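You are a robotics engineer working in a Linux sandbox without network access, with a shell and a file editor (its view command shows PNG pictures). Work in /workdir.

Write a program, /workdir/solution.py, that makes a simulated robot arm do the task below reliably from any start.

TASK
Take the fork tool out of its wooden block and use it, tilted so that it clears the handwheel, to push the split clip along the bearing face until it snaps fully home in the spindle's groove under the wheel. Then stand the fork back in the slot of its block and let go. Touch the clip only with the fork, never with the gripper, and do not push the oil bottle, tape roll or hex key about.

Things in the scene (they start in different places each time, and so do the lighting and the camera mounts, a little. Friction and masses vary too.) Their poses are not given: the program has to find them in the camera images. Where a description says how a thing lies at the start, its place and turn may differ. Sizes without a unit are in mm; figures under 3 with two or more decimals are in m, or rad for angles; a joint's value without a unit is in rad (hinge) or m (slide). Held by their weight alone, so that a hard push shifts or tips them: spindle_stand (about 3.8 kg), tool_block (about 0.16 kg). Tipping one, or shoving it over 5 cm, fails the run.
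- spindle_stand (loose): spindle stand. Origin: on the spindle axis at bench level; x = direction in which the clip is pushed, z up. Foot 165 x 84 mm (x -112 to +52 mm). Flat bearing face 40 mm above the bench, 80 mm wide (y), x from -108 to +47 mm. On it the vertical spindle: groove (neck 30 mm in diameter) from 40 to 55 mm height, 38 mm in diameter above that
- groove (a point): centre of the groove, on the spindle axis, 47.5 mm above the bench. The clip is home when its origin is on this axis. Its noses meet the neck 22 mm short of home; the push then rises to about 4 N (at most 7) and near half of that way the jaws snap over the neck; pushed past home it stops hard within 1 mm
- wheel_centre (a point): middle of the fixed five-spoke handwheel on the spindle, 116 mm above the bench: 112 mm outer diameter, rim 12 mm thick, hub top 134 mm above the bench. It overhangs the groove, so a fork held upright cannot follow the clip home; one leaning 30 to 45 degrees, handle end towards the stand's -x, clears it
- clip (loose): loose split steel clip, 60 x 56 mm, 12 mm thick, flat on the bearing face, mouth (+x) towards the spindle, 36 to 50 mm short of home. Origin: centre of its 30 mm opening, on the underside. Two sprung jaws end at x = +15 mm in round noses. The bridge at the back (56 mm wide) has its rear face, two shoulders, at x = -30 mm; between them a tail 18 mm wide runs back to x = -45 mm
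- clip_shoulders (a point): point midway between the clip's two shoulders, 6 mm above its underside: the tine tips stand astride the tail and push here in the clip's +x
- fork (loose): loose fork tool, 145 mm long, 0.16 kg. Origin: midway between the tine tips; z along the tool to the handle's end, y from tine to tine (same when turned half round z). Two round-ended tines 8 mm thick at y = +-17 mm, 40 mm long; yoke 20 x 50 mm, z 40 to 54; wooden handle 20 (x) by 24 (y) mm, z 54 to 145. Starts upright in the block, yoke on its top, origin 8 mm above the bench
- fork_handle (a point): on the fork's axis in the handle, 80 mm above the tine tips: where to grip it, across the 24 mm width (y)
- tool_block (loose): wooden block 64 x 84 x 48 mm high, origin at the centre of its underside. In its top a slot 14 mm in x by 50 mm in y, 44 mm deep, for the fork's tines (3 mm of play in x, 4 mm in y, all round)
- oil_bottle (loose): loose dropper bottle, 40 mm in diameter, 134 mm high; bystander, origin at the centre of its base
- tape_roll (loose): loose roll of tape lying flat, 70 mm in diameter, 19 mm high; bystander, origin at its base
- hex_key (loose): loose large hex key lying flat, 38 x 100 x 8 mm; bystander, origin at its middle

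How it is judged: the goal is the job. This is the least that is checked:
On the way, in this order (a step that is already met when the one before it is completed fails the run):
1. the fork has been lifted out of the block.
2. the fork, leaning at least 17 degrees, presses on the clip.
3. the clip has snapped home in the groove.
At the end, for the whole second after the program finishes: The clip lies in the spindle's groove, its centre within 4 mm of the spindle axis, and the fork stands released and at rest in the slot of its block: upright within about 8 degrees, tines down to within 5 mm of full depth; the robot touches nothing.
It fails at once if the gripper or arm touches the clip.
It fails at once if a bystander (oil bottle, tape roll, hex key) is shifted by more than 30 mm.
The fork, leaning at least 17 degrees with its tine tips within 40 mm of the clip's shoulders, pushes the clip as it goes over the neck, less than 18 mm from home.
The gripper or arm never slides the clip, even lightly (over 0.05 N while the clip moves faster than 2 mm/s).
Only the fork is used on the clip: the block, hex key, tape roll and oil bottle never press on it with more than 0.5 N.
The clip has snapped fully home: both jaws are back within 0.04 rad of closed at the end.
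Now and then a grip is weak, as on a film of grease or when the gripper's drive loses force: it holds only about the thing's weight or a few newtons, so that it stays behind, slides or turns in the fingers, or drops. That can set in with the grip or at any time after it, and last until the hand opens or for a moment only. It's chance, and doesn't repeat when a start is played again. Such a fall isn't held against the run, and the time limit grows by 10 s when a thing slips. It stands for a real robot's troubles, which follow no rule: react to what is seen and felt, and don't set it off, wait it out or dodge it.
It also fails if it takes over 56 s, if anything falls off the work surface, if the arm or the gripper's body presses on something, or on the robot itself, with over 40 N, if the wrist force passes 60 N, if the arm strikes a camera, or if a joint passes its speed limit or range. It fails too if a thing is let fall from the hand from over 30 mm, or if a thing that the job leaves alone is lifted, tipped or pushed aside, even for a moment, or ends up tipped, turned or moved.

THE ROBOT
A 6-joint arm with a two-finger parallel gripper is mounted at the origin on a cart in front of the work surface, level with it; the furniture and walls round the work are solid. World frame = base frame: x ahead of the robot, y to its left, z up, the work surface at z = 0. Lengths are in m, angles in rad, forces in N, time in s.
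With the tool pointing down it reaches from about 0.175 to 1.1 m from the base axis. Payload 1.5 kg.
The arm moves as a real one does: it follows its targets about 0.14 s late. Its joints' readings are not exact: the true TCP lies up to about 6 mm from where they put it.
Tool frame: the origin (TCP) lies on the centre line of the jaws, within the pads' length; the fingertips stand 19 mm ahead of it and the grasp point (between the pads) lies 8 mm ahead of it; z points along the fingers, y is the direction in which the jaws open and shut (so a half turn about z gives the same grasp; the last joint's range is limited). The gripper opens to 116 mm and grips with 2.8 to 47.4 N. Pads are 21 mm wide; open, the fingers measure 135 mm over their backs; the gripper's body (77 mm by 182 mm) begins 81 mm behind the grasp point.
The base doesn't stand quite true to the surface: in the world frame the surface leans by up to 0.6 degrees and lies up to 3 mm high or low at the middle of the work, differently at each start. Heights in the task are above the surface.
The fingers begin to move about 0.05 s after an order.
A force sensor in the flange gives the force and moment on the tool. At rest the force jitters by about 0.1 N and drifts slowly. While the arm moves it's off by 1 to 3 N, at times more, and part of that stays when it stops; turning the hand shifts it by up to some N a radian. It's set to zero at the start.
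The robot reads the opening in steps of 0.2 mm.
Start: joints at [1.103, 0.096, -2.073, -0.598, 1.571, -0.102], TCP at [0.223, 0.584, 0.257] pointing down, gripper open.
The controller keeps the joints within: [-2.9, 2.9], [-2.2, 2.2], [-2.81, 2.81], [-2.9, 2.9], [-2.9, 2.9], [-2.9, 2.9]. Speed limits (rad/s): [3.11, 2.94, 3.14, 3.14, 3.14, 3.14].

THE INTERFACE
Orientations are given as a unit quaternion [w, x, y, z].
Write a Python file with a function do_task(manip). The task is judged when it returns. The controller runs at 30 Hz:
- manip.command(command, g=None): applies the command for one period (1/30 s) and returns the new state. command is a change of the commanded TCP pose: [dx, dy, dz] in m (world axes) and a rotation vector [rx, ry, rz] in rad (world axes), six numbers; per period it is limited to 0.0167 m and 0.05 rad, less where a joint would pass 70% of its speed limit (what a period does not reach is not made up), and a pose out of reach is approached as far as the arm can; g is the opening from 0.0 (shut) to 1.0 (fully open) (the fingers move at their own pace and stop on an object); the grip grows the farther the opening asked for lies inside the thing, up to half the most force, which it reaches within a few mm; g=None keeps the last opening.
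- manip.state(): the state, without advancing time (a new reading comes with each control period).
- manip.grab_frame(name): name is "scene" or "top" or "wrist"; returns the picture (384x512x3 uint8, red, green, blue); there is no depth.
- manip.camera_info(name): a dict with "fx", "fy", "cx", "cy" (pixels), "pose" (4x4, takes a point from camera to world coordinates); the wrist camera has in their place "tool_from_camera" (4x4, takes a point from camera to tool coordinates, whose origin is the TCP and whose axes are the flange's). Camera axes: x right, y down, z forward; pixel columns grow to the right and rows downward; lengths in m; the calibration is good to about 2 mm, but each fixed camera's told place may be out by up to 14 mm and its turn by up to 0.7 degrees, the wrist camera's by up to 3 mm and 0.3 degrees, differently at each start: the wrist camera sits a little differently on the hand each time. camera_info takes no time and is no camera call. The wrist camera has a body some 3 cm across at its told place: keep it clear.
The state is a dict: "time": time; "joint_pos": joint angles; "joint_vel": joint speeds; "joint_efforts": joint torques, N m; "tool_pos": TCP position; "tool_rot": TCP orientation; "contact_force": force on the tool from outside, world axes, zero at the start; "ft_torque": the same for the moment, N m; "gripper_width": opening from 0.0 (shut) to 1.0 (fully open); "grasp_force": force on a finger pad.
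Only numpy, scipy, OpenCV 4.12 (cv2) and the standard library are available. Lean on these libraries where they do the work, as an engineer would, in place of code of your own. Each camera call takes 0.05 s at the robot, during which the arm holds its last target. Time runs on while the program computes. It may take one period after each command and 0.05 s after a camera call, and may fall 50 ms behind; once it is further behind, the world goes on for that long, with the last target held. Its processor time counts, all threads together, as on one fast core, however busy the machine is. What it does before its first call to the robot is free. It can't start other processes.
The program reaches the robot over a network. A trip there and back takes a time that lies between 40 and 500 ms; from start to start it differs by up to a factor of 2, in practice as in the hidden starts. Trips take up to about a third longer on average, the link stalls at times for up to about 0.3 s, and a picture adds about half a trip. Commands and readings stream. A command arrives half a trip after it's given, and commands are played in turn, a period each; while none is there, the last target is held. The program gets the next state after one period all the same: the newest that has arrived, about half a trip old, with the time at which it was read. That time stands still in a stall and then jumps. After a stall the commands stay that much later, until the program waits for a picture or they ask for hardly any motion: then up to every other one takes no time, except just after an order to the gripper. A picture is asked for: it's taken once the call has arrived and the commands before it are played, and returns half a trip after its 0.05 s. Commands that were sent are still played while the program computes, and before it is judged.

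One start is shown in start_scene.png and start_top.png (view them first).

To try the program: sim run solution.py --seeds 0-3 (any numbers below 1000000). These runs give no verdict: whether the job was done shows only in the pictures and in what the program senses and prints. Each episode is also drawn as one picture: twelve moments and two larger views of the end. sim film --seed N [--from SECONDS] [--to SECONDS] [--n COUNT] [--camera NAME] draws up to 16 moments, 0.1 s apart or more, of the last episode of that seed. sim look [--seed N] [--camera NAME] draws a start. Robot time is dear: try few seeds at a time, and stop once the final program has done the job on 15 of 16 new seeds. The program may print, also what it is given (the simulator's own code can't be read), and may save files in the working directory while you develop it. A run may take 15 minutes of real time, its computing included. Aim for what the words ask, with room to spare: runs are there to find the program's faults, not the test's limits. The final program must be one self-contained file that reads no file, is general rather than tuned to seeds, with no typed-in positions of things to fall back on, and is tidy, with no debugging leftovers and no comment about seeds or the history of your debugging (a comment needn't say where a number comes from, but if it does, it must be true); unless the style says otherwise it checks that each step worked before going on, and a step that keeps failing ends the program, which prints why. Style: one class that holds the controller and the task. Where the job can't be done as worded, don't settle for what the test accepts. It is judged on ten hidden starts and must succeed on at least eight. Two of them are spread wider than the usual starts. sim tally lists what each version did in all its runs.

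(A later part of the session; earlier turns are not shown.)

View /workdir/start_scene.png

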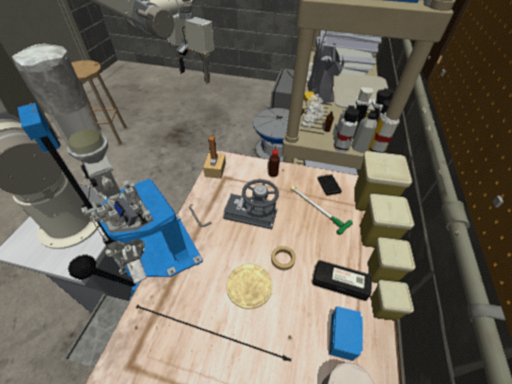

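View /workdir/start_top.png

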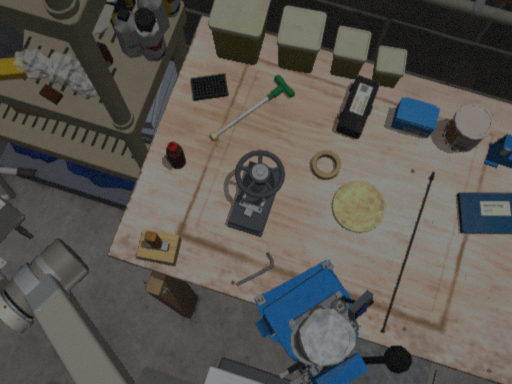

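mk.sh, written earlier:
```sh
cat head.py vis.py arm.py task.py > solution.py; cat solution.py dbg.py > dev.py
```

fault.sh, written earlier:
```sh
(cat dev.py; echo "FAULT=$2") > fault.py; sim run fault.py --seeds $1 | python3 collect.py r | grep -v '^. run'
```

```bash
cd /workdir && sh mk.sh && cat head.py arm.py task.py; wc -l *.py | tail -40
```

```bash
cd /workdir && cat vis.py; cat mk.sh fault.sh fault.py dbg.py
```

```text
"""Push the split clip into the spindle's groove with the fork, and put the fork back.

The top camera finds the things roughly. The wrist camera then measures them, and the fork in
the fingers, by fitting the outlines of their known shapes. The hand leans sideways by as much
as keeps the arm between the bench press and the shelving. After a slip the fork goes back into
its block and is gripped afresh.
"""


# ------------------------------------------------------- arm and furniture

SHOULDER, UPPER_ARM, FOREARM = 0.287, 0.4728, 0.4937
WRIST_OFFSET, WRIST_LINK, HAND_LENGTH = 0.0639, 0.1685, 0.2223
# Joint ranges, narrowed to keep the elbow and the wrist away from their singular postures.
JOINTS_LOW = np.array([-2.9, -2.2, -2.81, -2.9, 0.2, -2.9])
JOINTS_HIGH = np.array([2.9, 2.2, -0.3, 2.9, 2.9, 2.9])
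FULL_OPENING = 116  # mm
# The gripper's body and the wrist camera as balls in the tool frame: x, y, z, radius.
HAND_BALLS = np.vstack([np.c_[box((-32, 19), np.linspace(-87, 87, 11), np.linspace(-79, -170, 6)),
                              np.full(132, 0.007)],
                        (0, 0, -0.175, 0.039), (0.077, 0.024, -0.161, 0.018)])
# The cell's fixed furniture as upright posts: x, y, radius, height.
FURNITURE = np.array([(0.246, -0.008, 0.040, 0.565),  # hopper of the bench press
                      (0.285, -0.030, 0.055, 0.320),  # its die head
                      (0.300, -0.012, 0.072, 0.200),  # its frame, and two corners of that
                      (0.292, 0.050, 0.027, 0.200),
                      (0.375, -0.012, 0.027, 0.200)])
BENCH_CORNER = np.array([0.315, 0.463])  # front left
SHELF_CORNER = np.array([0.600, 0.500])  # the shelving fills everything beyond it in x and y


def arm_posture(T):
    """For a TCP pose: the joint angles, and the arm as balls."""
    wrist = apply(T, (0, 0, -HAND_LENGTH))
    q1 = np.arctan2(wrist[1], wrist[0]) - np.arcsin(min(WRIST_OFFSET / norm(wrist[:2]), 1))
    ahead, left, up = pose(rotvec=(0, 0, q1))[:3, :3].T
    link = np.cross(T[:3, 2], left)
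    link /= norm(link)
    shoulder, knuckle = SHOULDER * up, wrist - WRIST_LINK * link
    end = knuckle - WRIST_OFFSET * left
    span = end - shoulder
    bend = np.arccos(np.clip((span @ span - UPPER_ARM ** 2 - FOREARM ** 2)
                             / (2 * UPPER_ARM * FOREARM), -1, 1))
    q2 = (np.arctan2(span @ ahead, span[2])
          - np.arctan2(FOREARM * np.sin(bend), UPPER_ARM + FOREARM * np.cos(bend)))
    q4 = np.arctan2(link @ ahead, link[2]) - q2 - bend
    q6 = np.arctan2(-link @ T[:3, 1], link @ T[:3, 0])
    elbow = shoulder + UPPER_ARM * (np.sin(q2) * ahead + np.cos(q2) * up)
    limbs = [(shoulder, elbow, 0.055, 8), (elbow + 0.005 * left, end + 0.005 * left, 0.03, 20),
             (end - 0.04 * left, knuckle, 0.04, 4), (knuckle, wrist, 0.03, 6),
             (wrist - 0.03 * T[:3, 2], wrist + 0.05 * T[:3, 2], 0.03, 3)]
    balls = [np.linspace((*a, radius), (*b, radius), count) for a, b, radius, count in limbs]
    balls.append(np.c_[apply(T, HAND_BALLS[:, :3]), HAND_BALLS[:, 3]])
    return np.array([q1, q2, -bend, q4, np.arccos(-T[:3, 2] @ left), q6]), np.vstack(balls)


def corner_distance(a, b):
    """Signed distance to a square edge, from the signed distances to its two faces."""
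    return np.hypot(np.maximum(a, 0), np.maximum(b, 0)) + np.minimum(np.maximum(a, b), 0)


def clearance(poses, posts):
    """Least room (m) that the arm has at any of the TCP poses; joint slack counts as room."""
    joints, balls = zip(*map(arm_posture, poses))
    slack = np.minimum(joints - JOINTS_LOW, JOINTS_HIGH - joints).min()
    x, y, z, radius = np.vstack(balls).T[:, :, None]
    posts = np.vstack([FURNITURE, *posts])
    to_posts = corner_distance(np.hypot(x - posts[:, 0], y - posts[:, 1]) - posts[:, 2],
                               z - posts[:, 3])
    to_shelf = corner_distance(SHELF_CORNER[0] - x, SHELF_CORNER[1] - y)
    return min((np.c_[to_posts, to_shelf, z] - radius).min(), 0.3 * slack)


def curve(start, goal, via=(), pivot=np.eye(4)):
    """TCP pose as a function of 0..1: the `pivot` frame runs on a Bezier curve led by `via`."""
    spin = arm_posture(goal)[0][5] - arm_posture(start)[0][5]
    if abs(spin) > 2.4:  # the shortest turn might run the last joint into its stop
        unspun = curve(start, goal @ turn(z=-spin / DEG), via)
        return lambda u: unspun(u) @ turn(z=u * spin / DEG)
    a, b, back = start @ pivot, goal @ pivot, inv(pivot)
    line = BPoly(np.array([a[:3, 3], *via, b[:3, 3]])[:, None], [0, 1])
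    rotvec = rotvec_of(b @ inv(a))
    return lambda u: pose(line(u), u * rotvec) @ pose(-a[:3, 3]) @ a @ back


def arch(start, goal):
    """Leading points for a curve that goes up from one pose, over the work, and down to another."""
    return [(*T[:2, 3], max(T[2, 3], 0.26)) for T in (start, start, goal, goal)]


# -------------------------------------------------------------------- task

LEAN = 32  # degrees
TIP_RADIUS = 4  # mm
TIPS = shift(z=TIP_RADIUS)  # midway between the centres of the round tips, in the fork's frame
TIPS_AT_HOME = -30 - TIP_RADIUS  # mm from the clip's origin when the tips touch its shoulders
TIPS_AT_START = TIPS_AT_HOME - 6
PUSH_HEIGHT = 47  # mm, of the tips above the bench: 3 mm clear of the bearing face
HOVER_X, HOVER_HEIGHT = -76, 76  # mm in the stand's frame, clear of handwheel and clip
DOWN = np.array([0, 0, -1])
LIFTED = shift(z=68)  # the fork clear of its block
LYING = shift(z=10) @ turn(y=90) @ shift(z=-100)  # the fork flat, its handle's middle at the origin
GRIP_HEIGHT = 102  # mm above the tips, which keeps the fingers clear of the handwheel
RAISED = shift(z=62)  # how far a lying fork is lifted before it is moved
GRIP_DEPTH = 6  # mm from the TCP towards the fingertips
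OPEN = 52  # mm
MAX_SLIP = 6  # mm at the tips; after more than this the fork is gripped afresh
ATTEMPTS = 5
CLIP_STARTS = [shift(x, 0, 40) for x in (-36, -40, -44, -48)]


def grip_across_x(roll):
    """TCP pose in the fork's frame, with the hand leaning towards the fork's +y."""
    return shift(z=GRIP_HEIGHT) @ turn(x=-roll) @ turn(z=90) @ turn(x=180) @ shift(z=-GRIP_DEPTH)


def grip_across_y(pitch, spin):
    """The same for a fork that lies flat: the fingertips stay 4 mm above the bench."""
    rise = 7 * np.sin(pitch * DEG) + 9.5 * abs(np.cos(pitch * DEG)) - 6
    return shift(-rise, 0, 90) @ turn(y=-pitch) @ turn(x=180) @ turn(z=spin) @ shift(z=-12)


class Failure(Exception):
    """A step did not work."""


class Setback(Failure):
    """A step did not work, but may after the fork has been put back and gripped afresh."""


class ClipFitter:
    """Controller and task. Poses are 4x4 matrices in the frame of the arm's own readings."""

    def __init__(self, manip):
        self.manip = manip
        self.state = manip.state()
        self.target = self.tcp
        self.forces = deque(maxlen=RATE)
        self.lens = manip.camera_info("wrist")
        self.mount = self.lens["tool_from_camera"]
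        self.stand = self.block = self.bottle = None
        self.clip = None  # in the stand's frame
        self.hold = None  # the fork in the tool frame, while it is held
        self.skew = 0  # degrees by which the pushing fork is turned to make room for the arm
        self.clip_home = self.fork_lost = self.hold_unsure = False

    # ---- controller

    @property
    def tcp(self):
        rotation = Rotation.from_quat(self.state["tool_rot"], scalar_first=True)
        return pose(self.state["tool_pos"], rotation.as_rotvec())

    @property
    def opening(self):
        return self.state["gripper_width"] * FULL_OPENING

    def step(self, T, opening=None):
        change = np.r_[T[:3, 3] - self.target[:3, 3], rotvec_of(T @ inv(self.target))]
        self.state = self.manip.command(change, None if opening is None else opening / FULL_OPENING)
        self.target = T
        self.forces.append(self.state["contact_force"])
        if norm(self.forces[-1] - self.forces[0]) > 35:
            raise Failure("the hand has run into something")
        if self.hold is not None and self.opening < 12:
            self.hold, self.fork_lost = None, True
            raise Setback("the fork has left the fingers")

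    def pause(self, seconds, opening=None):
        """Stay in place; returns the mean force on the tool."""
        forces = []
        for _ in range(round(seconds * RATE)):
            self.step(self.target, opening)
            forces.append(self.state["contact_force"])
        return np.mean(forces, axis=0)

    def move(self, goal, via=(), speed=0.2, stop=None):
        """Move smoothly, at a mean `speed`; returns True if `stop` cut the move short."""
        path = curve(self.target, goal, via, np.eye(4) if self.hold is None else self.hold)
        knots = np.linspace(0, 1, 17)
        poses = np.array([path(u) for u in knots])
        lengths = norm(np.diff(poses[:, :3, 3], axis=0), axis=1)
        swings = abs(np.diff([arm_posture(T)[0] for T in poses], axis=0)).max(1)
        angle = norm(rotvec_of(goal @ inv(self.target)))
        spans = np.maximum(np.hypot(lengths / speed, swings / 1.15), angle / 16 / 0.85 + 1e-6)
        shares = np.r_[0, spans.cumsum()] / spans.sum()
        seconds = max(spans.sum(), np.sqrt(lengths.sum() / 0.12), np.sqrt(angle), 0.15)
        for phase in np.linspace(0, np.pi, round(seconds * RATE) + 1)[1:]:
            self.step(path(np.interp((1 - np.cos(phase)) / 2, shares, knots)))
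            if stop is not None and stop():
                return True
        return False

    def settle(self):
        """Wait until the arm has reached its target and stands still."""
        for waited in range(2 * RATE):
            self.step(self.target)
            still = abs(self.state["joint_vel"]).max() < 0.012
            there = norm((self.tcp - self.target)[:3, 3]) < 1.5 * MM
            if still and waited >= (6 if there else RATE):
                return

    def resisted(self, direction, limit):
        """A test for whether the force against `direction` has since grown by `limit`."""
        rest = self.pause(0.1)
        return lambda: (rest - self.state["contact_force"]) @ direction > limit

    def set_opening(self, opening):
        """Open or shut the fingers (mm) and wait for them to stop."""
        self.pause(0.3, opening)
        for _ in range(20):
            before, then = self.opening, self.state["time"]
            self.pause(0.1)
            done = abs(self.opening - opening) < 2 or self.state["grasp_force"] > 0.3
            if done and self.state["time"] > then and abs(self.opening - before) < 0.3:
                return

    # ---- seeing

    def look(self):
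        """A wrist picture taken at rest, and the shapes of hand and bottle, which hide part of it."""
        self.settle()
        image = self.manip.grab_frame("wrist")
        self.state = self.manip.state()
        return (make_view(image, self.lens, self.tcp @ self.mount),
                placed(self.tcp, hand_shape(self.opening)) + placed(self.bottle, BOTTLE))

    def calibrate_mount(self):
        """Correct the wrist camera's place from where it sees the finger pads."""
        image, hand = self.manip.grab_frame("wrist"), hand_shape(self.opening)
        pads = [piece for piece in hand if piece[0] == RUBBER]
        rest = [piece for piece in hand if piece[0] != RUBBER]
        mount = self.mount
        for reach in (10, 5, 2):
            error, seen = fit(make_view(image, self.lens, mount), pads, np.eye(4),
                              (4, 4, 4, 0, 0, 0), rest, [reach])
            mount = inv(error) @ mount
        if seen > 0.5:
            self.mount = mount

    def survey(self):
        """Find stand, block and bottle from above, then measure them with the wrist camera."""
        info = self.manip.camera_info("top")
        top = make_view(self.manip.grab_frame("top"), info, info["pose"])
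        middle = pose(on_level(top, [(info["cx"], info["cy"])], 0)[0])
        turns = [middle @ turn(z=yaw) for yaw in range(-90, 270, 12)]
        stand, stand_score = search(top, STAND, iron_like, turns)
        block, block_score = search(top, LOADED_BLOCK, wood_like, turns[:15])
        if min(stand_score, block_score) < 0.55:
            raise Setback("the top camera does not show both the stand and the block")
        self.stand, _ = fit(top, STAND, stand, (10, 10, 0, 0, 0, 8), reaches=(4, 2))
        self.block, _ = fit(top, LOADED_BLOCK, block, (10, 10, 0, 0, 0, 8), reaches=(4, 2))
        self.bottle = self.find_bottle(top)

        self.move(self.survey_pose())
        self.pause(0.4)
        view, hand = self.look()
        stand, _ = search(view, STAND, iron_like, [self.stand], 40)
        block, _ = search(view, LOADED_BLOCK, wood_like, [self.block], 40)
        # The top camera is out by much the same for both, so either search can guide both fits.
        errors = [pose((stand - self.stand)[:3, 3]), pose((block - self.block)[:3, 3])]
        (stand, stand_seen), (block, block_seen) = (
            best(fit(view, shape, error @ guess, (10, 10, 4, .3, .3, 5), hand) for error in errors)
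            for shape, guess in ((STAND, self.stand), (LOADED_BLOCK, self.block)))
        if min(block_seen, stand_seen) < 0.45:
            raise Setback("the wrist camera does not confirm the stand and the block")
        self.bottle[:3, 3] += (block - self.block)[:3, 3]
        self.stand = stand
        self.block = block if block[:3, 0] @ stand[:3, 0] > 0 else block @ turn(z=180)
        if not self.see_clip(view, hand, CLIP_STARTS):
            raise Setback("the clip cannot be made out")
        self.pause(0.1)
        self.target = self.tcp  # the arm is at rest, so this is where the commands have put it

    @staticmethod
    def find_bottle(top):
        """The bottle's red cap is the reddest spot outside the shelving."""
        red, green, _ = cv2.split(cv2.GaussianBlur(top.rgb, (0, 0), 2))
        rows, columns = np.indices(red.shape).reshape(2, -1)
        spots = on_level(top, np.c_[columns, rows], 0.105)
        redness = ((red - green) / (green + 20)).ravel()
        return pose(spots[np.where(spots[:, 1] < SHELF_CORNER[1], redness, 0).argmax()] * (1, 1, 0))

    def see_clip(self, view, others, guesses):
        """Measure the clip, near `guesses` or else anywhere on its way; returns if it was seen."""
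        others = others + placed(self.stand, STAND)
        anywhere = [shift(x, 0, 40) for x in range(-58, 3, 4)]
        for starts in (guesses, guesses + anywhere):
            clip, seen = best(fit(view, CLIP, self.stand @ start, (3, 2, 0, 0, 0, 3), others, (5, 3, 2))
                              for start in starts)
            if seen > 0.62:
                break
        if seen > 0.5:
            self.clip = inv(self.stand) @ clip
        return seen > 0.5

    def see_hold(self, view, others, exact=False):
        """Measure how the fork sits in the fingers; returns how far (mm) it has moved in them.

        Unless `exact`, a change of under two pixels is taken for noise.
< truncated lines 301-405 >
...+ 0.2 * min(inside, 0)

        centre = pose((apply(self.stand, (-0.03, 0, 0)) + self.block[:3, 3]) / 2)
        poses = [centre @ turn(z=yaw) @ turn(y=tilt) @ turn(x=180) @ shift(-ahead, -24, -distance)
                 for distance in (340, 400) for yaw in (90, 70) for tilt in (10, 20)
                 for ahead in (45, 15)]
        return max(poses, key=merit)

    def detour(self, height=0.085):
        """A point that leads the fork's tips round the back of the handwheel."""
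        x, y, _ = apply(inv(self.stand), self.block[:3, 3])
        return [apply(self.stand, (min(x, -0.12), 0.8 * y, height))]

    def leaning(self, x, y, z):
        """The fork's pose for pushing, with its tips at x, y, z (mm) in the stand's frame."""
        aside = turn(x=0.75 * self.skew, z=self.skew)
        return self.stand @ shift(x, y, z) @ aside @ turn(y=-LEAN) @ inv(TIPS)

    def behind_clip(self, z):
        """The fork astride the clip's tail, a little short of its shoulders."""
        x, y, _ = apply(self.clip, (TIPS_AT_START * MM, 0, 0)) / MM
        return self.leaning(x, y, z)

    def hovering(self):
        """The fork above the clip and well behind the handwheel."""
        x, y, _ = apply(self.clip, (TIPS_AT_START * MM, 0, 0)) / MM
        return self.leaning(min(x, HOVER_X), y, HOVER_HEIGHT)

    def at_home(self, beyond=0):
        """The fork when it has pushed the clip home, or `beyond` that (mm)."""
        return self.leaning(*apply(turn(z=self.skew), (TIPS_AT_HOME + beyond, 0, PUSH_HEIGHT)))

    def choose_grip(self):
        """A grip that leaves the arm room from picking the fork up to the end of the push.

        Gripped across its y, the fork would put the forearm into the bench press at most of
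        the stand's places. Across its x the hand can lean sideways, away from the press.
        """
        def room_with(grip):
            carry = curve(self.block @ LIFTED @ grip, self.hovering() @ grip,
                          self.detour(), inv(grip))
            push = curve(self.behind_clip(PUSH_HEIGHT) @ grip, self.at_home() @ grip)
            return self.room([self.block @ SEATED @ grip, *map(carry, np.linspace(0, 1, 7)),
                              *map(push, (0, 0.5, 1))])

        def merit(roll):  # beyond 55 degrees the clip gets near the edge of the wrist picture
            return min(room_with(grip_across_x(roll)), 0.035) - 1.2 * MM * max(roll - 55, 0)

        for self.skew in (0, -2, -4):
            roll = max((40, 45, 35, 50, 30, 55, 25, 60, 20, 65, 15), key=merit)
            grip = grip_across_x(max((roll, roll - 2.5, roll + 2.5), key=merit))
            room = room_with(grip)
            if room > 0.018:
                break
        if room < -0.01:
            raise Failure("no grip keeps the arm clear of the press, the shelving and the bottle")
        return grip

    def gap(self, points):
        """Least distance (m) of the points from the stand's base, the block and the bottle."""
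        things = placed(self.stand, STAND[:2]) + placed(self.block, BLOCK) + placed(self.bottle, BOTTLE)
        return min((points @ planes[:, :3].T + planes[:, 3]).max(1).min() for _, _, planes in things)

    def grips_on(self, fork, pitches):
        """The grips on a lying fork for which both fingers and arm have room."""
        fingertips = box((-10, 10), (-OPEN / 2 - 8, OPEN / 2 + 8), (0, 19))
        grips = [grip_across_y(pitch, spin) for spin in (180, 0) for pitch in pitches]
        return [grip for grip in grips
                if self.gap(apply(fork @ grip, fingertips)) > 0.003 and self.room([fork @ grip]) > 0.008]

    def plan_transfer(self, fork, grips, places):
        """A grip and a place to which the arm can take the lying fork with it, or None."""
        for grip, place in itertools.product(grips, places):
            start, goal = RAISED @ fork, RAISED @ place
            if self.room([place @ grip]) > 0.015:
                path = curve(start @ grip, goal @ grip, arch(start, goal)[1:3], inv(grip))
                if self.room(map(path, np.linspace(0, 1, 11))) > 0.008:
                    return grip, place
        return None

    def plan_standing_up(self, fork):
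        """The transfers that get a lying fork into its block; it may need laying down anew first."""
        seats = [self.block @ SEATED @ turn(z=yaw) for yaw in (0, 180)]

        def into_block(lying):
            return self.plan_transfer(lying, self.grips_on(lying, (45, 60, 30, 75)), seats)

        if direct := into_block(fork):
            return [direct]
        grips = self.grips_on(fork, (90, 105, 75, 120, 135))
        spots = sorted(itertools.product(np.arange(-0.12, 0.13, 0.03), repeat=2), key=norm)
        for spot, yaw in itertools.product(spots if grips else [], (140, 110, 170, 85, 195)):
            lying = pose(self.block[:3, 3] + (*spot, 0)) @ turn(z=yaw) @ LYING
            line = apply(lying, box([0], [0], range(0, 146, 29)))
            on_bench = ((line[:, :2] - BENCH_CORNER) * (1, -1)).min() > 0.01
            if on_bench and self.gap(line) > 0.03 and (second := into_block(lying)):
                if first := self.plan_transfer(fork, grips, [lying]):
                    return [first, second]
        raise Failure("the fork has fallen where the arm has no room to stand it up")

    # ---- steps of the job

    def carry(self, fork, via=(), speed=0.14, stop=None):
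        """Move the held fork to a pose."""
        return self.move(fork @ inv(self.hold), via, speed, stop)

    def tips(self, frame):
        """Where the held fork's tips are, in mm in `frame`."""
        return (inv(frame) @ self.tcp @ self.hold @ TIPS)[:3, 3] / MM

    def slid_out(self):
        """How much further up the handle (mm) the fingers are than where they gripped it."""
        return apply(inv(self.hold), (0, 0, GRIP_DEPTH * MM))[2] / MM - GRIP_HEIGHT

    def slot(self):
        """The block's frame, turned half round if the held fork is."""
        return self.block @ turn(z=180 * ((self.tcp @ self.hold)[:3, 0] @ self.block[:3, 0] < 0))

    def take_fork(self):
        grip = self.choose_grip()
        goal = self.block @ SEATED @ grip
        above = goal[:3, 3] + (0, 0, min(self.target[2, 3] - goal[2, 3], 0.14))
        self.step(self.target, OPEN)
        if norm(rotvec_of(goal @ inv(self.target))) > 65 * DEG:  # turn before nearing the handle
            self.move(shift(z=90) @ goal, [above + (0, 0, 0.05)])
            above = self.target[:3, 3]
        self.move(goal, [above] * 3, speed=0.17)
        fork = self.require_seated_fork()
        if abs((inv(self.tcp) @ fork @ grip)[:3, 3] / (4, 2, 4)).max() > MM:
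            self.move(fork @ grip)
            self.settle()
        self.set_opening(0)
        self.hold, self.hold_unsure = inv(self.tcp) @ fork, False
        self.carry(shift(z=60) @ self.target @ self.hold, speed=0.04)
        if self.see_block() > MAX_SLIP:
            raise Setback("the fork has slipped in the fingers")

    def creep(self, fork, speed, stop):
        """Move the held fork at a steady, slow pace until `stop`; returns whether that came."""
        goal = fork @ inv(self.hold)
        path = curve(self.target, goal)
        count = max(round(norm((goal - self.target)[:3, 3]) / speed * RATE), 5)
        for i in range(1, count + RATE // 2):
            self.step(path(min(i / count, 1)))
            if stop():
                return True
        return False

    def line_up(self):
        """Bring the tips down astride the clip's tail."""
        self.carry(self.hovering(), self.detour())
        slip, _ = self.see_stand(self.clip)
        if slip > MAX_SLIP:
            raise Setback("the fork has slipped in the fingers")
        self.carry(self.behind_clip(60), speed=0.04)
        self.settle()
        landed = self.resisted(DOWN, 3)
        if not self.carry(self.behind_clip(PUSH_HEIGHT), speed=0.018, stop=landed):
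            self.settle()
        if landed():
            raise Setback("a tine came down on something")

    def push_clip(self):
        """Push the clip over the neck and gently up to its stop, then look whether it is home."""
        jammed, at_stop = (self.resisted(self.stand[:3, 0], limit) for limit in (10, 3.5))
        stopped = (not self.carry(self.at_home(-2), speed=0.022, stop=jammed)
                   and self.creep(self.at_home(4), 0.004, at_stop))
        reached = self.tips(self.stand)[0] - TIPS_AT_HOME
        # Only a short way back at first: a loose fork stays behind, and must not leave the fingers.
        self.carry(shift(z=11) @ self.at_home(reached - 19), speed=0.04)
        slip, clip_seen = self.see_stand(shift(min(reached, 1), 0, 40) @ turn(z=self.skew))
        if clip_seen:
            x, y, _ = self.clip[:3, 3] / MM
            self.clip_home = -0.5 < x < 4.5 and abs(y) < 3.5
        else:
            self.clip_home = stopped and abs(reached) < 3 and slip < 3
        if not self.clip_home:
            raise Setback("the clip is not home")

    def withdraw(self):
        """Back the fork out from under the handwheel and raise it clear of the clip."""
        x, y, z = self.tips(self.stand)
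        back = min(x - 3, HOVER_X)
        self.carry(self.leaning(back, y, HOVER_HEIGHT),
                   [apply(self.stand, np.array([(x + back) / 2, y, z + 4]) * MM)], speed=0.05)

    def regrip_on_stand(self):
        """Take a new grip on a fork that has slid out until its tips rest on the stand."""
        slide = self.slid_out()
        fork = self.target @ self.hold
        holds_again = self.creep(fork @ shift(z=-slide), 0.012, self.resisted(-fork[:3, 2], 5))
        if not holds_again:
            self.hold = self.hold @ shift(z=slide)
            self.set_opening(27)  # the handle stays leaning on the lower finger
            self.set_opening(0)
        self.withdraw()
        self.see_stand(self.clip)

    def check_hold(self):
        view, others = self.look()
        self.see_hold(view, others + placed(self.block, BLOCK) + placed(self.stand, STAND))

    def return_fork(self):
        """From wherever the held fork is, stand it in its slot and let go."""
        if self.hold_unsure:  # it may be caught on something
            if norm(self.tips(self.stand)[:2]) < 70:
                self.withdraw()
            self.move(shift(z=35) @ self.target, speed=0.06)
            self.check_hold()
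        x, y, z = self.tips(self.stand)
        if x > -112 and abs(y) < 40 and z < 62:
            if self.slid_out() > 8:
                self.regrip_on_stand()
            else:
                self.withdraw()
        if norm(self.tips(self.block)[:2]) > 40:
            # Arrive high, so that a fork that slides down on the way still clears the block.
            self.carry(self.block @ shift(z=105), self.detour(0.105))
            self.check_hold()
        if self.tips(self.block)[2] > 80:
            self.carry(self.slot() @ LIFTED)
            self.see_block()
        self.insert_fork()
        self.move(shift(z=20) @ self.target)
        self.require_seated_fork()

    def insert_fork(self):
        """Lower the fork from above the block into the slot, and let go once it is seen seated."""
        slot = self.slot()
        x, y, z = self.tips(slot)
        if z > 46 or abs(x) > 6 or abs(y) > 8:
            if z < 54:
                self.carry(shift(z=60 - z) @ self.target @ self.hold, speed=0.05)
            self.carry(slot @ shift(z=54), speed=0.04)
            self.settle()
        self.carry(slot @ SEATED, speed=0.03, stop=self.resisted(DOWN, 4))
        self.see_block()
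        if norm(self.tips(slot @ SEATED @ TIPS)) > 6:
            self.carry(slot @ LIFTED, speed=0.05)
            self.see_block()
            raise Setback("the tines did not go into the slot")
        self.set_opening(OPEN)
        self.hold = None

    def transfer(self, fork, grip, place):
        """Pick the lying fork up and bring it over `place`."""
        above = shift(z=20) @ fork @ grip
        self.step(self.target, OPEN)
        self.move(above, arch(self.target, above), speed=0.25)
        self.settle()
        self.move(fork @ grip, speed=0.03, stop=self.resisted(DOWN, 4))
        self.set_opening(0)
        self.hold, self.hold_unsure = inv(self.tcp) @ fork, False
        self.carry(RAISED @ fork)
        self.carry(RAISED @ place, arch(fork, place)[1:3], speed=0.25)

    def stand_fork_up(self, fork):
        *turning, standing = self.plan_standing_up(fork)
        for grip, place in turning:
            self.transfer(fork, grip, place)
            self.carry(shift(z=15) @ place)
            self.settle()
            self.carry(place, speed=0.018, stop=self.resisted(DOWN, 4))
            self.set_opening(OPEN)
            self.hold, fork = None, place
        self.transfer(fork, *standing)
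        self.see_block()
        self.insert_fork()

    def recover_fork(self):
        """Look for a fork that has left the fingers, and stand it in its block again."""
        self.set_opening(OPEN)
        self.rise_to_survey()
        if self.see_seated_fork() is None:
            self.stand_fork_up(self.see_fallen_fork())
            self.move(shift(z=100) @ self.target)
            if self.clip_home:  # otherwise taking the fork again checks how it stands
                self.rise_to_survey()
                self.require_seated_fork()
        self.fork_lost = False

    def rise_to_survey(self):
        goal = self.survey_pose()
        self.move(goal, arch(self.target, goal)[:2], speed=0.25)
        self.set_opening(FULL_OPENING)

    def run(self):
        self.calibrate_mount()
        for _ in range(ATTEMPTS):
            try:
                if self.clip is None:
                    self.survey()
                if self.hold is not None:
                    self.return_fork()
                if self.fork_lost:
                    self.recover_fork()
                if not self.clip_home:
                    self.take_fork()
                    self.line_up()
                    self.push_clip()
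                    self.return_fork()
                return
            except Setback as setback:
                print(f"At {self.state['time']:.1f} s: {setback}.")
        raise Failure(f"{ATTEMPTS} attempts went wrong")


def do_task(manip):
    try:
        ClipFitter(manip).run()
        print("Done: the clip is home and the fork stands in its block.")
    except Failure as failure:
        print(f"Stopped: {failure}.")
   113 arm.py
     7 c0.py
    20 c1.py
    18 c10.py
    11 c11.py
    17 c12.py
    15 c13.py
    22 c2.py
    14 c3.py
    22 c4.py
    10 c5.py
    33 c6.py
    20 c7.py
    21 c8.py
    11 c9.py
     8 collect.py
    42 dbg.py
  1040 dev.py
  1022 fault.py
     7 head.py
    19 kin.py
     6 lg.py
     7 p0.py
    25 p1.py
    24 p2.py
    19 pf.py
    26 plan.py
    16 reg.py
    22 show.py
   998 solution.py
    10 summ.py
   597 task.py
    39 u.py
   281 vis.py
  4562 total
```

```text
import itertools
from collections import deque
from types import SimpleNamespace

import cv2
import numpy as np
from numpy.linalg import inv, norm
from scipy.interpolate import BPoly
from scipy.optimize import least_squares
from scipy.spatial import ConvexHull
from scipy.spatial.distance import cdist
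from scipy.spatial.transform import Rotation

MM = 1e-3
DEG = np.pi / 180
RATE = 30


# ---------------------------------------------------------------- geometry

def pose(xyz=(0, 0, 0), rotvec=(0, 0, 0)):
    T = np.eye(4)
    T[:3, :3] = cv2.Rodrigues(np.array(rotvec, float))[0]
    T[:3, 3] = xyz
    return T


def shift(x=0, y=0, z=0):
    """Translation, in mm."""
    return pose(np.array([x, y, z]) * MM)


def turn(x=0, y=0, z=0):
    """Rotation, as a rotation vector in degrees."""
    return pose(rotvec=np.array([x, y, z]) * DEG)


def apply(T, points):
    return np.asarray(points) @ T[:3, :3].T + T[:3, 3]


def rotvec_of(T):
    return Rotation.from_matrix(T[:3, :3]).as_rotvec()


def yaw_of(T):
    return np.arctan2(T[1, 0], T[0, 0]) / DEG


def box(x, y, z):
    return np.array(list(itertools.product(x, y, z))) * MM


def rounded_box(x, y, z, radius):
    core = box(*[(low + radius, high - radius) for low, high in (x, y, z)])
    ball = np.array([v / norm(v) for v in box(*[(-1, 0, 1)] * 3) if v.any()]) * radius * MM
    return (core[:, None] + ball).reshape(-1, 3)


def drum(radius, heights, sides=16):
    angles = np.linspace(0, 2 * np.pi, sides, endpoint=False)
    return np.array([(radius * np.cos(a), radius * np.sin(a), z)
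                     for z in heights for a in angles]) * MM


# ------------------------------------------------------------ shape models

# How a material looks: log brightness against the bench, log green/blue, log red/green.
# VAGUE pieces only hide things: their looks or shape are too uncertain to use their edges.
BENCH, IRON, STEEL, BEECH, WALNUT, FINGER, RUBBER, VAGUE = range(8)
LOOKS = np.array([(0, .15, .13), (-1, -.03, -.03), (-.25, 0, 0), (-.3, .55, .33),
                  (-1, .75, .6), (-1, .1, .02), (-2.3, 0, 0), (-.6, 0, 0)])


def solid(material, *points):
    """A convex piece: its material, corners and face planes."""
    hull = ConvexHull(np.vstack(points))
    return material, hull.points[hull.vertices], np.unique(hull.equations.round(6), axis=0)


def placed(T, shape):
    back = inv(T)
    return [(material, apply(T, points), planes @ back) for material, points, planes in shape]


def around(count, shape):
    return [piece for i in range(count) for piece in placed(turn(z=360 * i / count), shape)]


RIM_SECTION = apply(shift(50, 0, 116) @ turn(x=90), drum(6, [0], 8))
STAND = [solid(IRON, box((-112, 52), (-42, 42), (0, 10))),
         solid(IRON, box((-108, 47), (-40, 40), (10, 40))),
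         solid(IRON, drum(15, (40, 55))),
         solid(IRON, drum(19, (55, 106))),
         solid(VAGUE, drum(24, (106, 126)), drum(19, [132])),
         *around(16, [solid(IRON, RIM_SECTION, apply(turn(z=22.5), RIM_SECTION))])]
CLIP = [solid(STEEL, box((-30, -18), (-28, 28), (11.5, 12))),
        solid(STEEL, box((-45, -30), (-9, 9), (11.5, 12))),
        solid(VAGUE, box((-30, -18), (-28, 28), (0, 11.5))),
        solid(VAGUE, box((-45, -30), (-9, 9), (0, 11.5))),
        *[solid(VAGUE, box((-17, 2), (y - 3, y + 3), (0, 12))) for y in (-21, 21)],
        *[solid(IRON, apply(shift(-24, y), drum(3.4, (12, 12.4)))) for y in (-22, 22)]]
TINE = solid(STEEL, drum(1.5, [.3], 8), drum(3.3, [1.7], 8), drum(4.1, (4, 40), 8))
FORK = [*around(2, placed(shift(y=17), [TINE])),
        solid(STEEL, rounded_box((-10, 10), (-25, 25), (40, 54), 1.5)),
        solid(WALNUT, rounded_box((-10, 10), (-12, 12), (54, 145), 3.5))]
BLOCK = [solid(BEECH, box((-32, 32), (-42, 42), (0, 48)))]
BOTTLE = [solid(VAGUE, drum(24, (0, 90)), drum(8, [134]))]
SEATED = shift(z=8)
LOADED_BLOCK = BLOCK + placed(SEATED, FORK)
PAD = solid(RUBBER, box((-10.3, 9.6), (0, 2.5), (-38.8, 17)))
FINGER_BACK = solid(FINGER, box((-12, 12), (2.5, 11), [-75]), box((-9.5, 9.5), (2.5, 8), [19]))
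PALM = solid(FINGER, box((-38, 15), (-91, 91), (-85, -75)))


def hand_shape(opening):
    return around(2, placed(shift(y=opening / 2), [PAD, FINGER_BACK])) + [PALM]


# ------------------------------------------------------------------ vision

EDGE_INSET = 0.2  # pixels by which seen edges lie inside the sharp-cornered models


def make_view(image, info, camera):
    """A picture with its camera. The colour ratios in 'looks' hardly see shadows."""
    rgb = cv2.GaussianBlur(image.astype(np.float32), (0, 0), 0.7)
    r, g, b = cv2.split(np.log(rgb + 4))
    K = np.array([[info["fx"], 0, info["cx"]], [0, info["fy"], info["cy"]], [0, 0, 1]])
    return SimpleNamespace(rgb=rgb, looks=cv2.merge([(r + g + b) / 3, g - b, r - g]),
                           P=K @ inv(camera)[:3], eye=camera[:3, 3])


def project(view, points):
    p = apply(view.P, points)
    return p[..., :2] / np.maximum(p[..., 2:], 0.01)


def rays(view, pixels):
    return np.c_[pixels, np.ones(len(pixels))] @ inv(view.P[:, :3]).T


def on_level(view, pixels, z):
    directions = rays(view, pixels)
    return view.eye + directions * (z - view.eye[2]) / directions[:, 2:]


def first_hit(view, pixels, shape):
    """Index of the piece seen at each pixel, -1 for none."""
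    directions = rays(view, pixels)
    depth, index = np.full(len(pixels), np.inf), np.full(len(pixels), -1)
    for i, (_, _, planes) in enumerate(shape):
        slope = planes[:, :3] @ directions.T + 1e-12
        t = -(planes @ np.r_[view.eye, 1])[:, None] / slope
        enter, leave = np.where(slope < 0, t, 0).max(0), np.where(slope > 0, t, np.inf).min(0)
        hit = enter < np.minimum(leave, depth)
        depth[hit], index[hit] = enter[hit], i
    return index


def best(scored):
    """The (candidate, score) pair with the highest score; the first among equals."""
    return max(scored, key=lambda pair: pair[1])


def search(view, shape, feature, guesses, radius=600):
    """Template search along the bench, within `radius` pixels of each guess: (pose, score)."""
    image = feature(view.looks - np.float32([np.percentile(view.looks[::4, ::4, 0], 75), 0, 0]))
    paint = feature(LOOKS).tolist()
    middle = np.vstack([points for _, points, _ in shape]).mean(0)

    def match(T, radius):
        pieces = sorted(((m, apply(T, p)) for m, p, _ in shape), key=lambda s: s[1][:, 2].max())
        hulls = [(material, project(view, points)) for material, points in pieces]
        x, y, w, h = np.add(cv2.boundingRect(np.vstack([p for _, p in hulls]).astype(np.int32)),
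                            (-6, -6, 12, 12))
        left, top = max(x - radius, 0), max(y - radius, 0)
        area = image[top:max(y + h + radius, 0), left:max(x + w + radius, 0)]
        if area.shape[0] < h or area.shape[1] < w:
            return T, 0
        template = np.full((h, w), paint[BENCH], np.float32)
        for material, pixels in hulls:
            hull = cv2.convexHull(np.int32(16 * (pixels - (x, y))))
            cv2.fillConvexPoly(template, hull, paint[material], shift=4)
        template = cv2.GaussianBlur(template, (0, 0), 1)
        _, score, _, at = cv2.minMaxLoc(cv2.matchTemplate(area, template, cv2.TM_CCOEFF_NORMED))
        old = apply(T, middle)
        new = on_level(view, [project(view, old) + at + (left - x, top - y)], old[2])[0]
        return pose(new - old) @ T, score

    # The second match redraws each candidate in the perspective of the place where it was found.
    return best(match(match(T, radius)[0], 12) for T in guesses)


def iron_like(looks):
    return 5 * np.clip(looks[..., 1], 0, 0.2) + np.clip(looks[..., 0], -0.8, 0)


def wood_like(looks):
    return np.clip(looks[..., 1], 0.1, 0.7)


def handle_like(looks):
    return np.clip(looks[..., 2], 0, 0.6)


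def outline(view, shape, others, spacing=3):
    """Visible points where `shape` borders another material: points, normals, step in looks."""
    points, normals, owners = [], [], []
    for i, (_, corners, _) in enumerate(shape):
        pixels = project(view, corners)
        a = cv2.convexHull(pixels.astype(np.float32), returnPoints=False).ravel()
        b = np.roll(a, -1)
        edges = pixels[b] - pixels[a]
        lengths = norm(edges, axis=1)
        ends = np.cumsum(lengths)
        along = np.arange(0, ends[-1], np.clip(spacing, ends[-1] / 400, ends[-1] / 16))
        k = np.minimum(np.searchsorted(ends, along), len(a) - 1)
        back = ((ends[k] - along) / lengths[k])[:, None]
        points.append(corners[a[k]] * back + corners[b[k]] * (1 - back))
        normals.append(edges[k, ::-1] * (1, -1) / lengths[k, None])
        owners.append(np.full(len(k), i))
    points, normals, owners = map(np.concatenate, (points, normals, owners))
    pixels, scene = project(view, points), shape + others
    materials = np.array([piece[0] for piece in scene] + [BENCH])
    inner, outer, beyond = first_hit(
        view, np.vstack([pixels + d * normals for d in (-1, 0.7, 2)]), scene).reshape(3, -1)
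    keep = ((inner == owners) & (materials[outer] != materials[owners])
            & (materials[outer] == materials[beyond])
            & (materials[outer] != VAGUE) & (materials[owners] != VAGUE)
            & (pixels > 3).all(1) & (pixels < np.subtract(view.rgb.shape[1::-1], 4)).all(1))
    return points[keep], normals[keep], (LOOKS[materials[outer]] - LOOKS[materials[owners]])[keep]


def find_edges(view, pixels, normals, steps, reach):
    """Look along each normal for the expected step: where it lies, and whether it is there."""
    offsets = np.arange(-reach - 3, reach + 3.1, 0.5)
    lines = (pixels[:, None] + offsets[:, None] * normals[:, None]).astype(np.float32)
    looks, rgb = (cv2.remap(image, lines, None, cv2.INTER_LINEAR, borderMode=cv2.BORDER_REPLICATE)
                  for image in (view.looks, view.rgb))
    weights = steps * (0.04, 1, 1)
    weights /= (weights * steps).sum(1, keepdims=True)
    response = np.einsum("nkc,nc->nk", looks[:, 9:-3] - looks[:, 3:-9], weights)
    best = (np.tanh(response) * (1 - 0.3 * (offsets[6:-6] / reach) ** 2)).argmax(1)
    rows = np.arange(len(pixels))
    # The exact place is taken from plain colours, as logarithms pull an edge to its dark side.
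    window = rgb[rows[:, None], best[:, None] + np.arange(2, 11)]
    rise = np.einsum("nkc,nc->nk", np.diff(window, axis=1), window[:, -1] - window[:, 0])
    rise = np.maximum(rise, 1e-3) ** 2
    where = offsets[best + 6] + rise @ np.linspace(-1.75, 1.75, 8) / rise.sum(1) + EDGE_INSET
    return pixels + where[:, None] * normals, response[rows, best] > 0.16


def fit(view, shape, guess, spread, others=(), reaches=(10, 5, 3, 2), frame=None):
    """Fit a shape's outline to a picture: (pose, share of the outline that was confirmed).

    `spread` is how far the guess may be out, in mm and degrees along the axes of `frame`.
    """
    frame = guess if frame is None else frame
    rest = inv(frame) @ guess
    scale = np.array(spread) * np.repeat([MM, DEG], 3)

    def pose_at(x):
        return frame @ pose(*(x * scale).reshape(2, 3)) @ rest

    def misses(x):
        return ((project(view, apply(pose_at(x), own)) - edges) * normals).sum(1)[found]

    x = np.zeros(6)
    for reach in reaches:
        T = pose_at(x)
        points, normals, steps = outline(view, placed(T, shape), list(others))
        if len(points) < 12:
            return guess, 0
        own = apply(inv(T), points)
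        edges, found = find_edges(view, project(view, points), normals, steps, reach)
        soft = reach / 2.5
        x = least_squares(lambda x: np.r_[soft * np.arctan(misses(x) / soft), x], x,
                          method="lm", ftol=1e-3).x
    # A short outline is matched by chance more easily, so it scores a little lower.
    return pose_at(x), (abs(misses(x)) < 1.2).sum() / (len(points) + 6)
cat head.py vis.py arm.py task.py > solution.py; cat solution.py dbg.py > dev.py
(cat dev.py; echo "FAULT=$2") > fault.py; sim run fault.py --seeds $1 | python3 collect.py r | grep -v '^. run'
"""Push the split clip home with the fork."""
import itertools
from collections import deque
from types import SimpleNamespace

import cv2
import numpy as np
from numpy.linalg import inv, norm
from scipy.interpolate import BPoly
from scipy.optimize import least_squares
from scipy.spatial import ConvexHull
from scipy.spatial.distance import cdist
from scipy.spatial.transform import Rotation

MM = 1e-3
DEG = np.pi / 180
RATE = 30


# ---------------------------------------------------------------- geometry

def pose(xyz=(0, 0, 0), rotvec=(0, 0, 0)):
    T = np.eye(4)
    T[:3, :3] = cv2.Rodrigues(np.array(rotvec, float))[0]
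    T[:3, 3] = xyz
    return T


def shift(x=0, y=0, z=0):
    """Translation, in mm."""
    return pose(np.array([x, y, z]) * MM)


def turn(x=0, y=0, z=0):
    """Rotation, as a rotation vector in degrees."""
    return pose(rotvec=np.array([x, y, z]) * DEG)


def apply(T, points):
    return np.asarray(points) @ T[:3, :3].T + T[:3, 3]


def rotvec_of(T):
    return Rotation.from_matrix(T[:3, :3]).as_rotvec()


def yaw_of(T):
    return np.arctan2(T[1, 0], T[0, 0]) / DEG


def box(x, y, z):
    return np.array(list(itertools.product(x, y, z))) * MM


def rounded_box(x, y, z, radius):
    core = box(*[(low + radius, high - radius) for low, high in (x, y, z)])
    ball = np.array([v / norm(v) for v in box(*[(-1, 0, 1)] * 3) if v.any()]) * radius * MM
    return (core[:, None] + ball).reshape(-1, 3)


def drum(radius, heights, sides=16):
    angles = np.linspace(0, 2 * np.pi, sides, endpoint=False)
    return np.array([(radius * np.cos(a), radius * np.sin(a), z)
                     for z in heights for a in angles]) * MM


# ------------------------------------------------------------ shape models

# How a material looks: log brightness against the bench, log green/blue, log red/green.
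# VAGUE pieces only hide things: their looks or shape are too uncertain to use their edges.
BENCH, IRON, STEEL, BEECH, WALNUT, FINGER, RUBBER, VAGUE = range(8)
LOOKS = np.array([(0, .15, .13), (-1, -.03, -.03), (-.25, 0, 0), (-.3, .55, .33),
                  (-1, .75, .6), (-1, .1, .02), (-2.3, 0, 0), (-.6, 0, 0)])


def solid(material, *points):
    """A convex piece: its material, corners and face planes."""
    hull = ConvexHull(np.vstack(points))
    return material, hull.points[hull.vertices], np.unique(hull.equations.round(6), axis=0)


def placed(T, shape):
    back = inv(T)
    return [(material, apply(T, points), planes @ back) for material, points, planes in shape]


def around(count, shape):
    return [piece for i in range(count) for piece in placed(turn(z=360 * i / count), shape)]


RIM_SECTION = apply(shift(50, 0, 116) @ turn(x=90), drum(6, [0], 8))
STAND = [solid(IRON, box((-112, 52), (-42, 42), (0, 10))),
         solid(IRON, box((-108, 47), (-40, 40), (10, 40))),
         solid(IRON, drum(15, (40, 55))),
         solid(IRON, drum(19, (55, 106))),
         solid(VAGUE, drum(24, (106, 126)), drum(19, [132])),
< truncated lines 380-1017 >
... self.room([fork @ grip]) > 0.008]

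    def plan_transfer(self, fork, grips, places):
        """A grip and a place to which the arm can take the lying fork with it, or None."""
        for grip, place in itertools.product(grips, places):
            start, goal = RAISED @ fork, RAISED @ place
            if self.room([place @ grip]) > 0.015:
                path = curve(start @ grip, goal @ grip, arch(start, goal)[1:3], inv(grip))
                if self.room(map(path, np.linspace(0, 1, 11))) > 0.008:
                    return grip, place
        return None

    def plan_standing_up(self, fork):
        """The transfers that get a lying fork into its block; it may need laying down anew first."""
        seats = [self.block @ SEATED @ turn(z=yaw) for yaw in (0, 180)]

        def into_block(lying):
            return self.plan_transfer(lying, self.grips_on(lying, (45, 60, 30, 75)), seats)

        if direct := into_block(fork):
            return [direct]
        grips = self.grips_on(fork, (90, 105, 75, 120, 135))
        spots = sorted(itertools.product(np.arange(-0.12, 0.13, 0.03), repeat=2), key=norm)
        for spot, yaw in itertools.product(spots if grips else [], (140, 110, 170, 85, 195)):
            lying = pose(self.block[:3, 3] + (*spot, 0)) @ turn(z=yaw) @ LYING
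            line = apply(lying, box([0], [0], range(0, 146, 29)))
            on_bench = ((line[:, :2] - BENCH_CORNER) * (1, -1)).min() > 0.01
            if on_bench and self.gap(line) > 0.03 and (second := into_block(lying)):
                if first := self.plan_transfer(fork, grips, [lying]):
                    return [first, second]
        raise Failure("the fork has fallen where the arm has no room to stand it up")

    # ---- steps of the job

    def carry(self, fork, via=(), speed=0.14, stop=None):
        """Move the held fork to a pose."""
        return self.move(fork @ inv(self.hold), via, speed, stop)

    def tips(self, frame):
        """Where the held fork's tips are, in mm in `frame`."""
        return (inv(frame) @ self.tcp @ self.hold @ TIPS)[:3, 3] / MM

    def slid_out(self):
        """How much further up the handle (mm) the fingers are than where they gripped it."""
        return apply(inv(self.hold), (0, 0, GRIP_DEPTH * MM))[2] / MM - GRIP_HEIGHT

    def slot(self):
        """The block's frame, turned half round if the held fork is."""
        return self.block @ turn(z=180 * ((self.tcp @ self.hold)[:3, 0] @ self.block[:3, 0] < 0))

    def take_fork(self):
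        grip = self.choose_grip()
        goal = self.block @ SEATED @ grip
        above = goal[:3, 3] + (0, 0, min(self.target[2, 3] - goal[2, 3], 0.14))
        self.step(self.target, OPEN)
        self.move(goal, [above] * 3, speed=0.17)
        fork = self.see_seated_fork()
        if fork is None:
            self.fork_lost = True
            raise Setback("the fork is not standing in its block")
        if abs((inv(self.tcp) @ fork @ grip)[:3, 3] / (4, 2, 4)).max() > MM:
            self.move(fork @ grip)
            self.settle()
        self.set_opening(0)
        self.hold, self.hold_unsure = inv(self.tcp) @ fork, False
        self.carry(shift(z=60) @ self.target @ self.hold, speed=0.04)
        if self.see_block() > MAX_SLIP:
            raise Setback("the fork has slipped in the fingers")

    def creep(self, fork, speed, stop):
        """Move the held fork at a steady, slow pace until `stop`; returns whether that came."""
        goal = fork @ inv(self.hold)
        path = curve(self.target, goal)
        count = max(round(norm((goal - self.target)[:3, 3]) / speed * RATE), 5)
        for i in range(1, count + RATE // 2):
            self.step(path(min(i / count, 1)))
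            if stop():
                return True
        return False

    def line_up(self):
        """Bring the tips down astride the clip's tail."""
        self.carry(self.behind_clip(HOVER_HEIGHT), self.detour())
        slip, _ = self.see_stand(self.clip)
        if slip > MAX_SLIP:
            raise Setback("the fork has slipped in the fingers")
        self.carry(self.behind_clip(60), speed=0.04)
        self.settle()
        landed = self.resisted(DOWN, 3)
        if not self.carry(self.behind_clip(PUSH_HEIGHT), speed=0.018, stop=landed):
            self.settle()
        if landed():
            raise Setback("a tine came down on something")

    def push_clip(self):
        """Push the clip over the neck and gently up to its stop, then look whether it is home."""
        jammed, at_stop = (self.resisted(self.stand[:3, 0], limit) for limit in (10, 3.5))
        stopped = (not self.carry(self.at_home(-2), speed=0.022, stop=jammed)
                   and self.creep(self.at_home(4), 0.004, at_stop))
        reached = self.tips(self.stand)[0] - TIPS_AT_HOME
        self.withdraw()
        slip, clip_seen = self.see_stand(shift(min(reached, 1), 0, 40) @ turn(z=self.skew))
        if clip_seen:
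            x, y, _ = self.clip[:3, 3] / MM
            self.clip_home = -0.5 < x < 4.5 and abs(y) < 3.5
        else:
            self.clip_home = stopped and abs(reached) < 3 and slip < 3
        if not self.clip_home:
            raise Setback("the clip is not home")

    def withdraw(self):
        """Back the fork out from under the handwheel and raise it clear of the clip."""
        x, y, z = self.tips(self.stand)
        back = min(x - 3, -76)
        self.carry(self.leaning(back, y, HOVER_HEIGHT),
                   [apply(self.stand, np.array([(x + back) / 2, y, z + 4]) * MM)], speed=0.05)

    def regrip_on_stand(self):
        """Take a new grip on a fork that has slid out until its tips rest on the stand."""
        slide = self.slid_out()
        fork = self.target @ self.hold
        holds_again = self.creep(fork @ shift(z=-slide), 0.012, self.resisted(-fork[:3, 2], 5))
        if not holds_again:
            self.hold = self.hold @ shift(z=slide)
            self.set_opening(27)  # the handle stays leaning on the lower finger
            self.set_opening(0)
        self.withdraw()
        self.see_stand(self.clip)

    def check_hold(self):
        view, others = self.look()
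        self.see_hold(view, others + placed(self.block, BLOCK) + placed(self.stand, STAND))

    def return_fork(self):
        """From wherever the held fork is, stand it in its slot and let go."""
        if self.hold_unsure:  # it may be caught on something
            if norm(self.tips(self.stand)[:2]) < 70:
                self.withdraw()
            self.move(shift(z=35) @ self.target, speed=0.06)
            self.check_hold()
        x, y, z = self.tips(self.stand)
        if x > -112 and abs(y) < 40 and z < 62:
            if self.slid_out() > 12:
                self.regrip_on_stand()
            else:
                self.withdraw()
        if norm(self.tips(self.block)[:2]) > 40:
            # Arrive high, so that a fork that slides down on the way still clears the block.
            self.carry(self.block @ shift(z=105), self.detour(0.105))
            self.check_hold()
        if self.tips(self.block)[2] > 80:
            self.carry(self.slot() @ LIFTED)
            self.see_block()
        self.insert_fork()
        self.move(shift(z=20) @ self.target)
        if self.see_seated_fork() is None:
            self.fork_lost = True
            raise Setback("the fork is not standing in its block")

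    def insert_fork(self):
        """Lower the fork from above the block into the slot, and let go once it is seen seated."""
        slot = self.slot()
        x, y, z = self.tips(slot)
        if z > 46 or abs(x) > 6 or abs(y) > 8:
            if z < 54:
                self.carry(shift(z=60 - z) @ self.target @ self.hold, speed=0.05)
            self.carry(slot @ shift(z=54), speed=0.04)
            self.settle()
        self.carry(slot @ SEATED, speed=0.03, stop=self.resisted(DOWN, 4))
        self.see_block()
        if norm(self.tips(slot @ SEATED @ TIPS)) > 6:
            self.carry(slot @ LIFTED, speed=0.05)
            self.see_block()
            raise Setback("the tines did not go into the slot")
        self.set_opening(OPEN)
        self.hold = None

    def transfer(self, fork, grip, place):
        """Pick the lying fork up and bring it over `place`."""
        above = shift(z=20) @ fork @ grip
        self.step(self.target, OPEN)
        self.move(above, arch(self.target, above), speed=0.25)
        self.settle()
        self.move(fork @ grip, speed=0.025, stop=self.resisted(DOWN, 4))
        self.set_opening(0)
        self.hold, self.hold_unsure = inv(self.tcp) @ fork, False
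        self.carry(RAISED @ fork)
        self.carry(RAISED @ place, arch(fork, place)[1:3], speed=0.25)

    def stand_fork_up(self, fork):
        *turning, standing = self.plan_standing_up(fork)
        for grip, place in turning:
            self.transfer(fork, grip, place)
            self.carry(shift(z=15) @ place)
            self.settle()
            self.carry(place, speed=0.018, stop=self.resisted(DOWN, 4))
            self.set_opening(OPEN)
            self.hold, fork = None, place
        self.transfer(fork, *standing)
        self.see_block()
        self.insert_fork()

    def recover_fork(self):
        """Look for a fork that has left the fingers, and stand it in its block again."""
        self.set_opening(OPEN)
        self.rise_to_survey()
        if self.see_seated_fork() is None:
            self.stand_fork_up(self.see_fallen_fork())
            self.rise_to_survey()
            if self.see_seated_fork() is None:
                raise Setback("the fork is not standing in its block")
        self.fork_lost = False

    def rise_to_survey(self):
        goal = self.survey_pose()
        self.move(shift(z=60) @ self.target)
        self.step(self.target, FULL_OPENING)
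        self.move(goal, arch(self.target, goal)[:1], speed=0.25)

    def run(self):
        self.calibrate_mount()
        for _ in range(ATTEMPTS):
            try:
                if self.clip is None:
                    self.survey()
                if self.hold is not None:
                    self.return_fork()
                if self.fork_lost:
                    self.recover_fork()
                if not self.clip_home:
                    self.take_fork()
                    self.line_up()
                    self.push_clip()
                    self.return_fork()
                return
            except Setback as setback:
                print(f"At {self.state['time']:.1f} s: {setback}.")
        raise Failure(f"{ATTEMPTS} attempts went wrong")


def do_task(manip):
    try:
        ClipFitter(manip).run()
        print("Done: the clip is home and the fork stands in its block.")
    except Failure as failure:
        print(f"Stopped: {failure}.")


FAULT=None
import pickle, os, traceback, time
def _pp(T): return np.r_[T[:3,3]*1000,Rotation.from_matrix(T[:3,:3]).as_euler('xyz',degrees=True)].round(1)
class _M:
    def __init__(s,m): s.m=m; s.log=[]; s.pics=[]; s.o=None; s.t0=None; s.over=False
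    def command(s,c,g=None):
        if FAULT:
            import sys
            f=sys._getframe();names=[]
            while f: names.append(f.f_code.co_name);f=f.f_back
            t=s.m.state()['time']
            if s.t0 is None and FAULT[0] in names: s.t0=t+FAULT[1]
            if s.t0 is not None and t>s.t0 and not s.over:
                if g is not None and g>0: s.over=True
                elif t>s.t0+FAULT[2]: s.over=True; g=0.
                else:
                    g=FAULT[3]/116
        st=s.m.command(c,g); s.log.append((s.o.target,st,g)); return st
    def state(s): return s.m.state()
    def camera_info(s,n): return s.m.camera_info(n)
    def grab_frame(s,n):
        im=s.m.grab_frame(n); s.pics.append(dict(name=n,im=im,state=s.m.state(),info=s.m.camera_info(n),mount=s.o.mount,fits=[],pre={k:v for k,v in vars(s.o).items() if k not in('manip',)})); return im
_do=do_task
def do_task(manip):
    global fit
    np.set_printoptions(suppress=True,linewidth=200)
    M=_M(manip); _fit=fit; _init=ClipFitter.__init__; _cg=ClipFitter.choose_grip
    def init(s,m): M.o=s; _init(s,m)
    def cg(s,*a):
        g=_cg(s,*a); print('skew',s.skew,'tilt %.0f'%(np.arccos(-g[2,2])/DEG),'room pick %.0f push %.0f'%(1e3*s.room([s.block@SEATED@g,s.block@LIFTED@g]),1e3*s.room([s.behind_clip(44)@g,s.at_home()@g]))); return g
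    ClipFitter.__init__=init; ClipFitter.choose_grip=cg
    def fit(view,shape,*a,**k):
        T,q=_fit(view,shape,*a,**k)
        n=next((n for n in('STAND','CLIP','FORK','BLOCK','LOADED_BLOCK') if globals()[n] is shape),'pads')
        M.pics[-1]['fits'].append((n,T,q)); return T,q
    try: _do(M)
    except Exception: print(traceback.format_exc())
    finally:
        f='/workdir/d/tmp_%d_%d.pkl'%(os.getpid(),time.time()*1000)
        pickle.dump((M.log,M.pics),open(f,'wb')); print('FILE',f)
FAULT=('push_clip',0.3,99,24)


FAULT=None
import pickle, os, traceback, time
def _pp(T): return np.r_[T[:3,3]*1000,Rotation.from_matrix(T[:3,:3]).as_euler('xyz',degrees=True)].round(1)
class _M:
    def __init__(s,m): s.m=m; s.log=[]; s.pics=[]; s.o=None; s.t0=None; s.over=False
    def command(s,c,g=None):
        if FAULT:
            import sys
            f=sys._getframe();names=[]
            while f: names.append(f.f_code.co_name);f=f.f_back
            t=s.m.state()['time']
            if s.t0 is None and FAULT[0] in names: s.t0=t+FAULT[1]
            if s.t0 is not None and t>s.t0 and not s.over:
                if g is not None and g>0: s.over=True
                elif t>s.t0+FAULT[2]: s.over=True; g=0.
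                else:
                    g=FAULT[3]/116
        st=s.m.command(c,g); s.log.append((s.o.target,st,g)); return st
    def state(s): return s.m.state()
    def camera_info(s,n): return s.m.camera_info(n)
    def grab_frame(s,n):
        im=s.m.grab_frame(n); s.pics.append(dict(name=n,im=im,state=s.m.state(),info=s.m.camera_info(n),mount=s.o.mount,fits=[],pre={k:v for k,v in vars(s.o).items() if k not in('manip',)})); return im
_do=do_task
def do_task(manip):
    global fit
    np.set_printoptions(suppress=True,linewidth=200)
    M=_M(manip); _fit=fit; _init=ClipFitter.__init__; _cg=ClipFitter.choose_grip
    def init(s,m): M.o=s; _init(s,m)
    def cg(s,*a):
        g=_cg(s,*a); print('skew',s.skew,'tilt %.0f'%(np.arccos(-g[2,2])/DEG),'room pick %.0f push %.0f'%(1e3*s.room([s.block@SEATED@g,s.block@LIFTED@g]),1e3*s.room([s.behind_clip(44)@g,s.at_home()@g]))); return g
    ClipFitter.__init__=init; ClipFitter.choose_grip=cg
    def fit(view,shape,*a,**k):
        T,q=_fit(view,shape,*a,**k)
        n=next((n for n in('STAND','CLIP','FORK','BLOCK','LOADED_BLOCK') if globals()[n] is shape),'pads')
        M.pics[-1]['fits'].append((n,T,q)); return T,q
    try: _do(M)
    except Exception: print(traceback.format_exc())
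    finally:
        f='/workdir/d/tmp_%d_%d.pkl'%(os.getpid(),time.time()*1000)
        pickle.dump((M.log,M.pics),open(f,'wb')); print('FILE',f)
```

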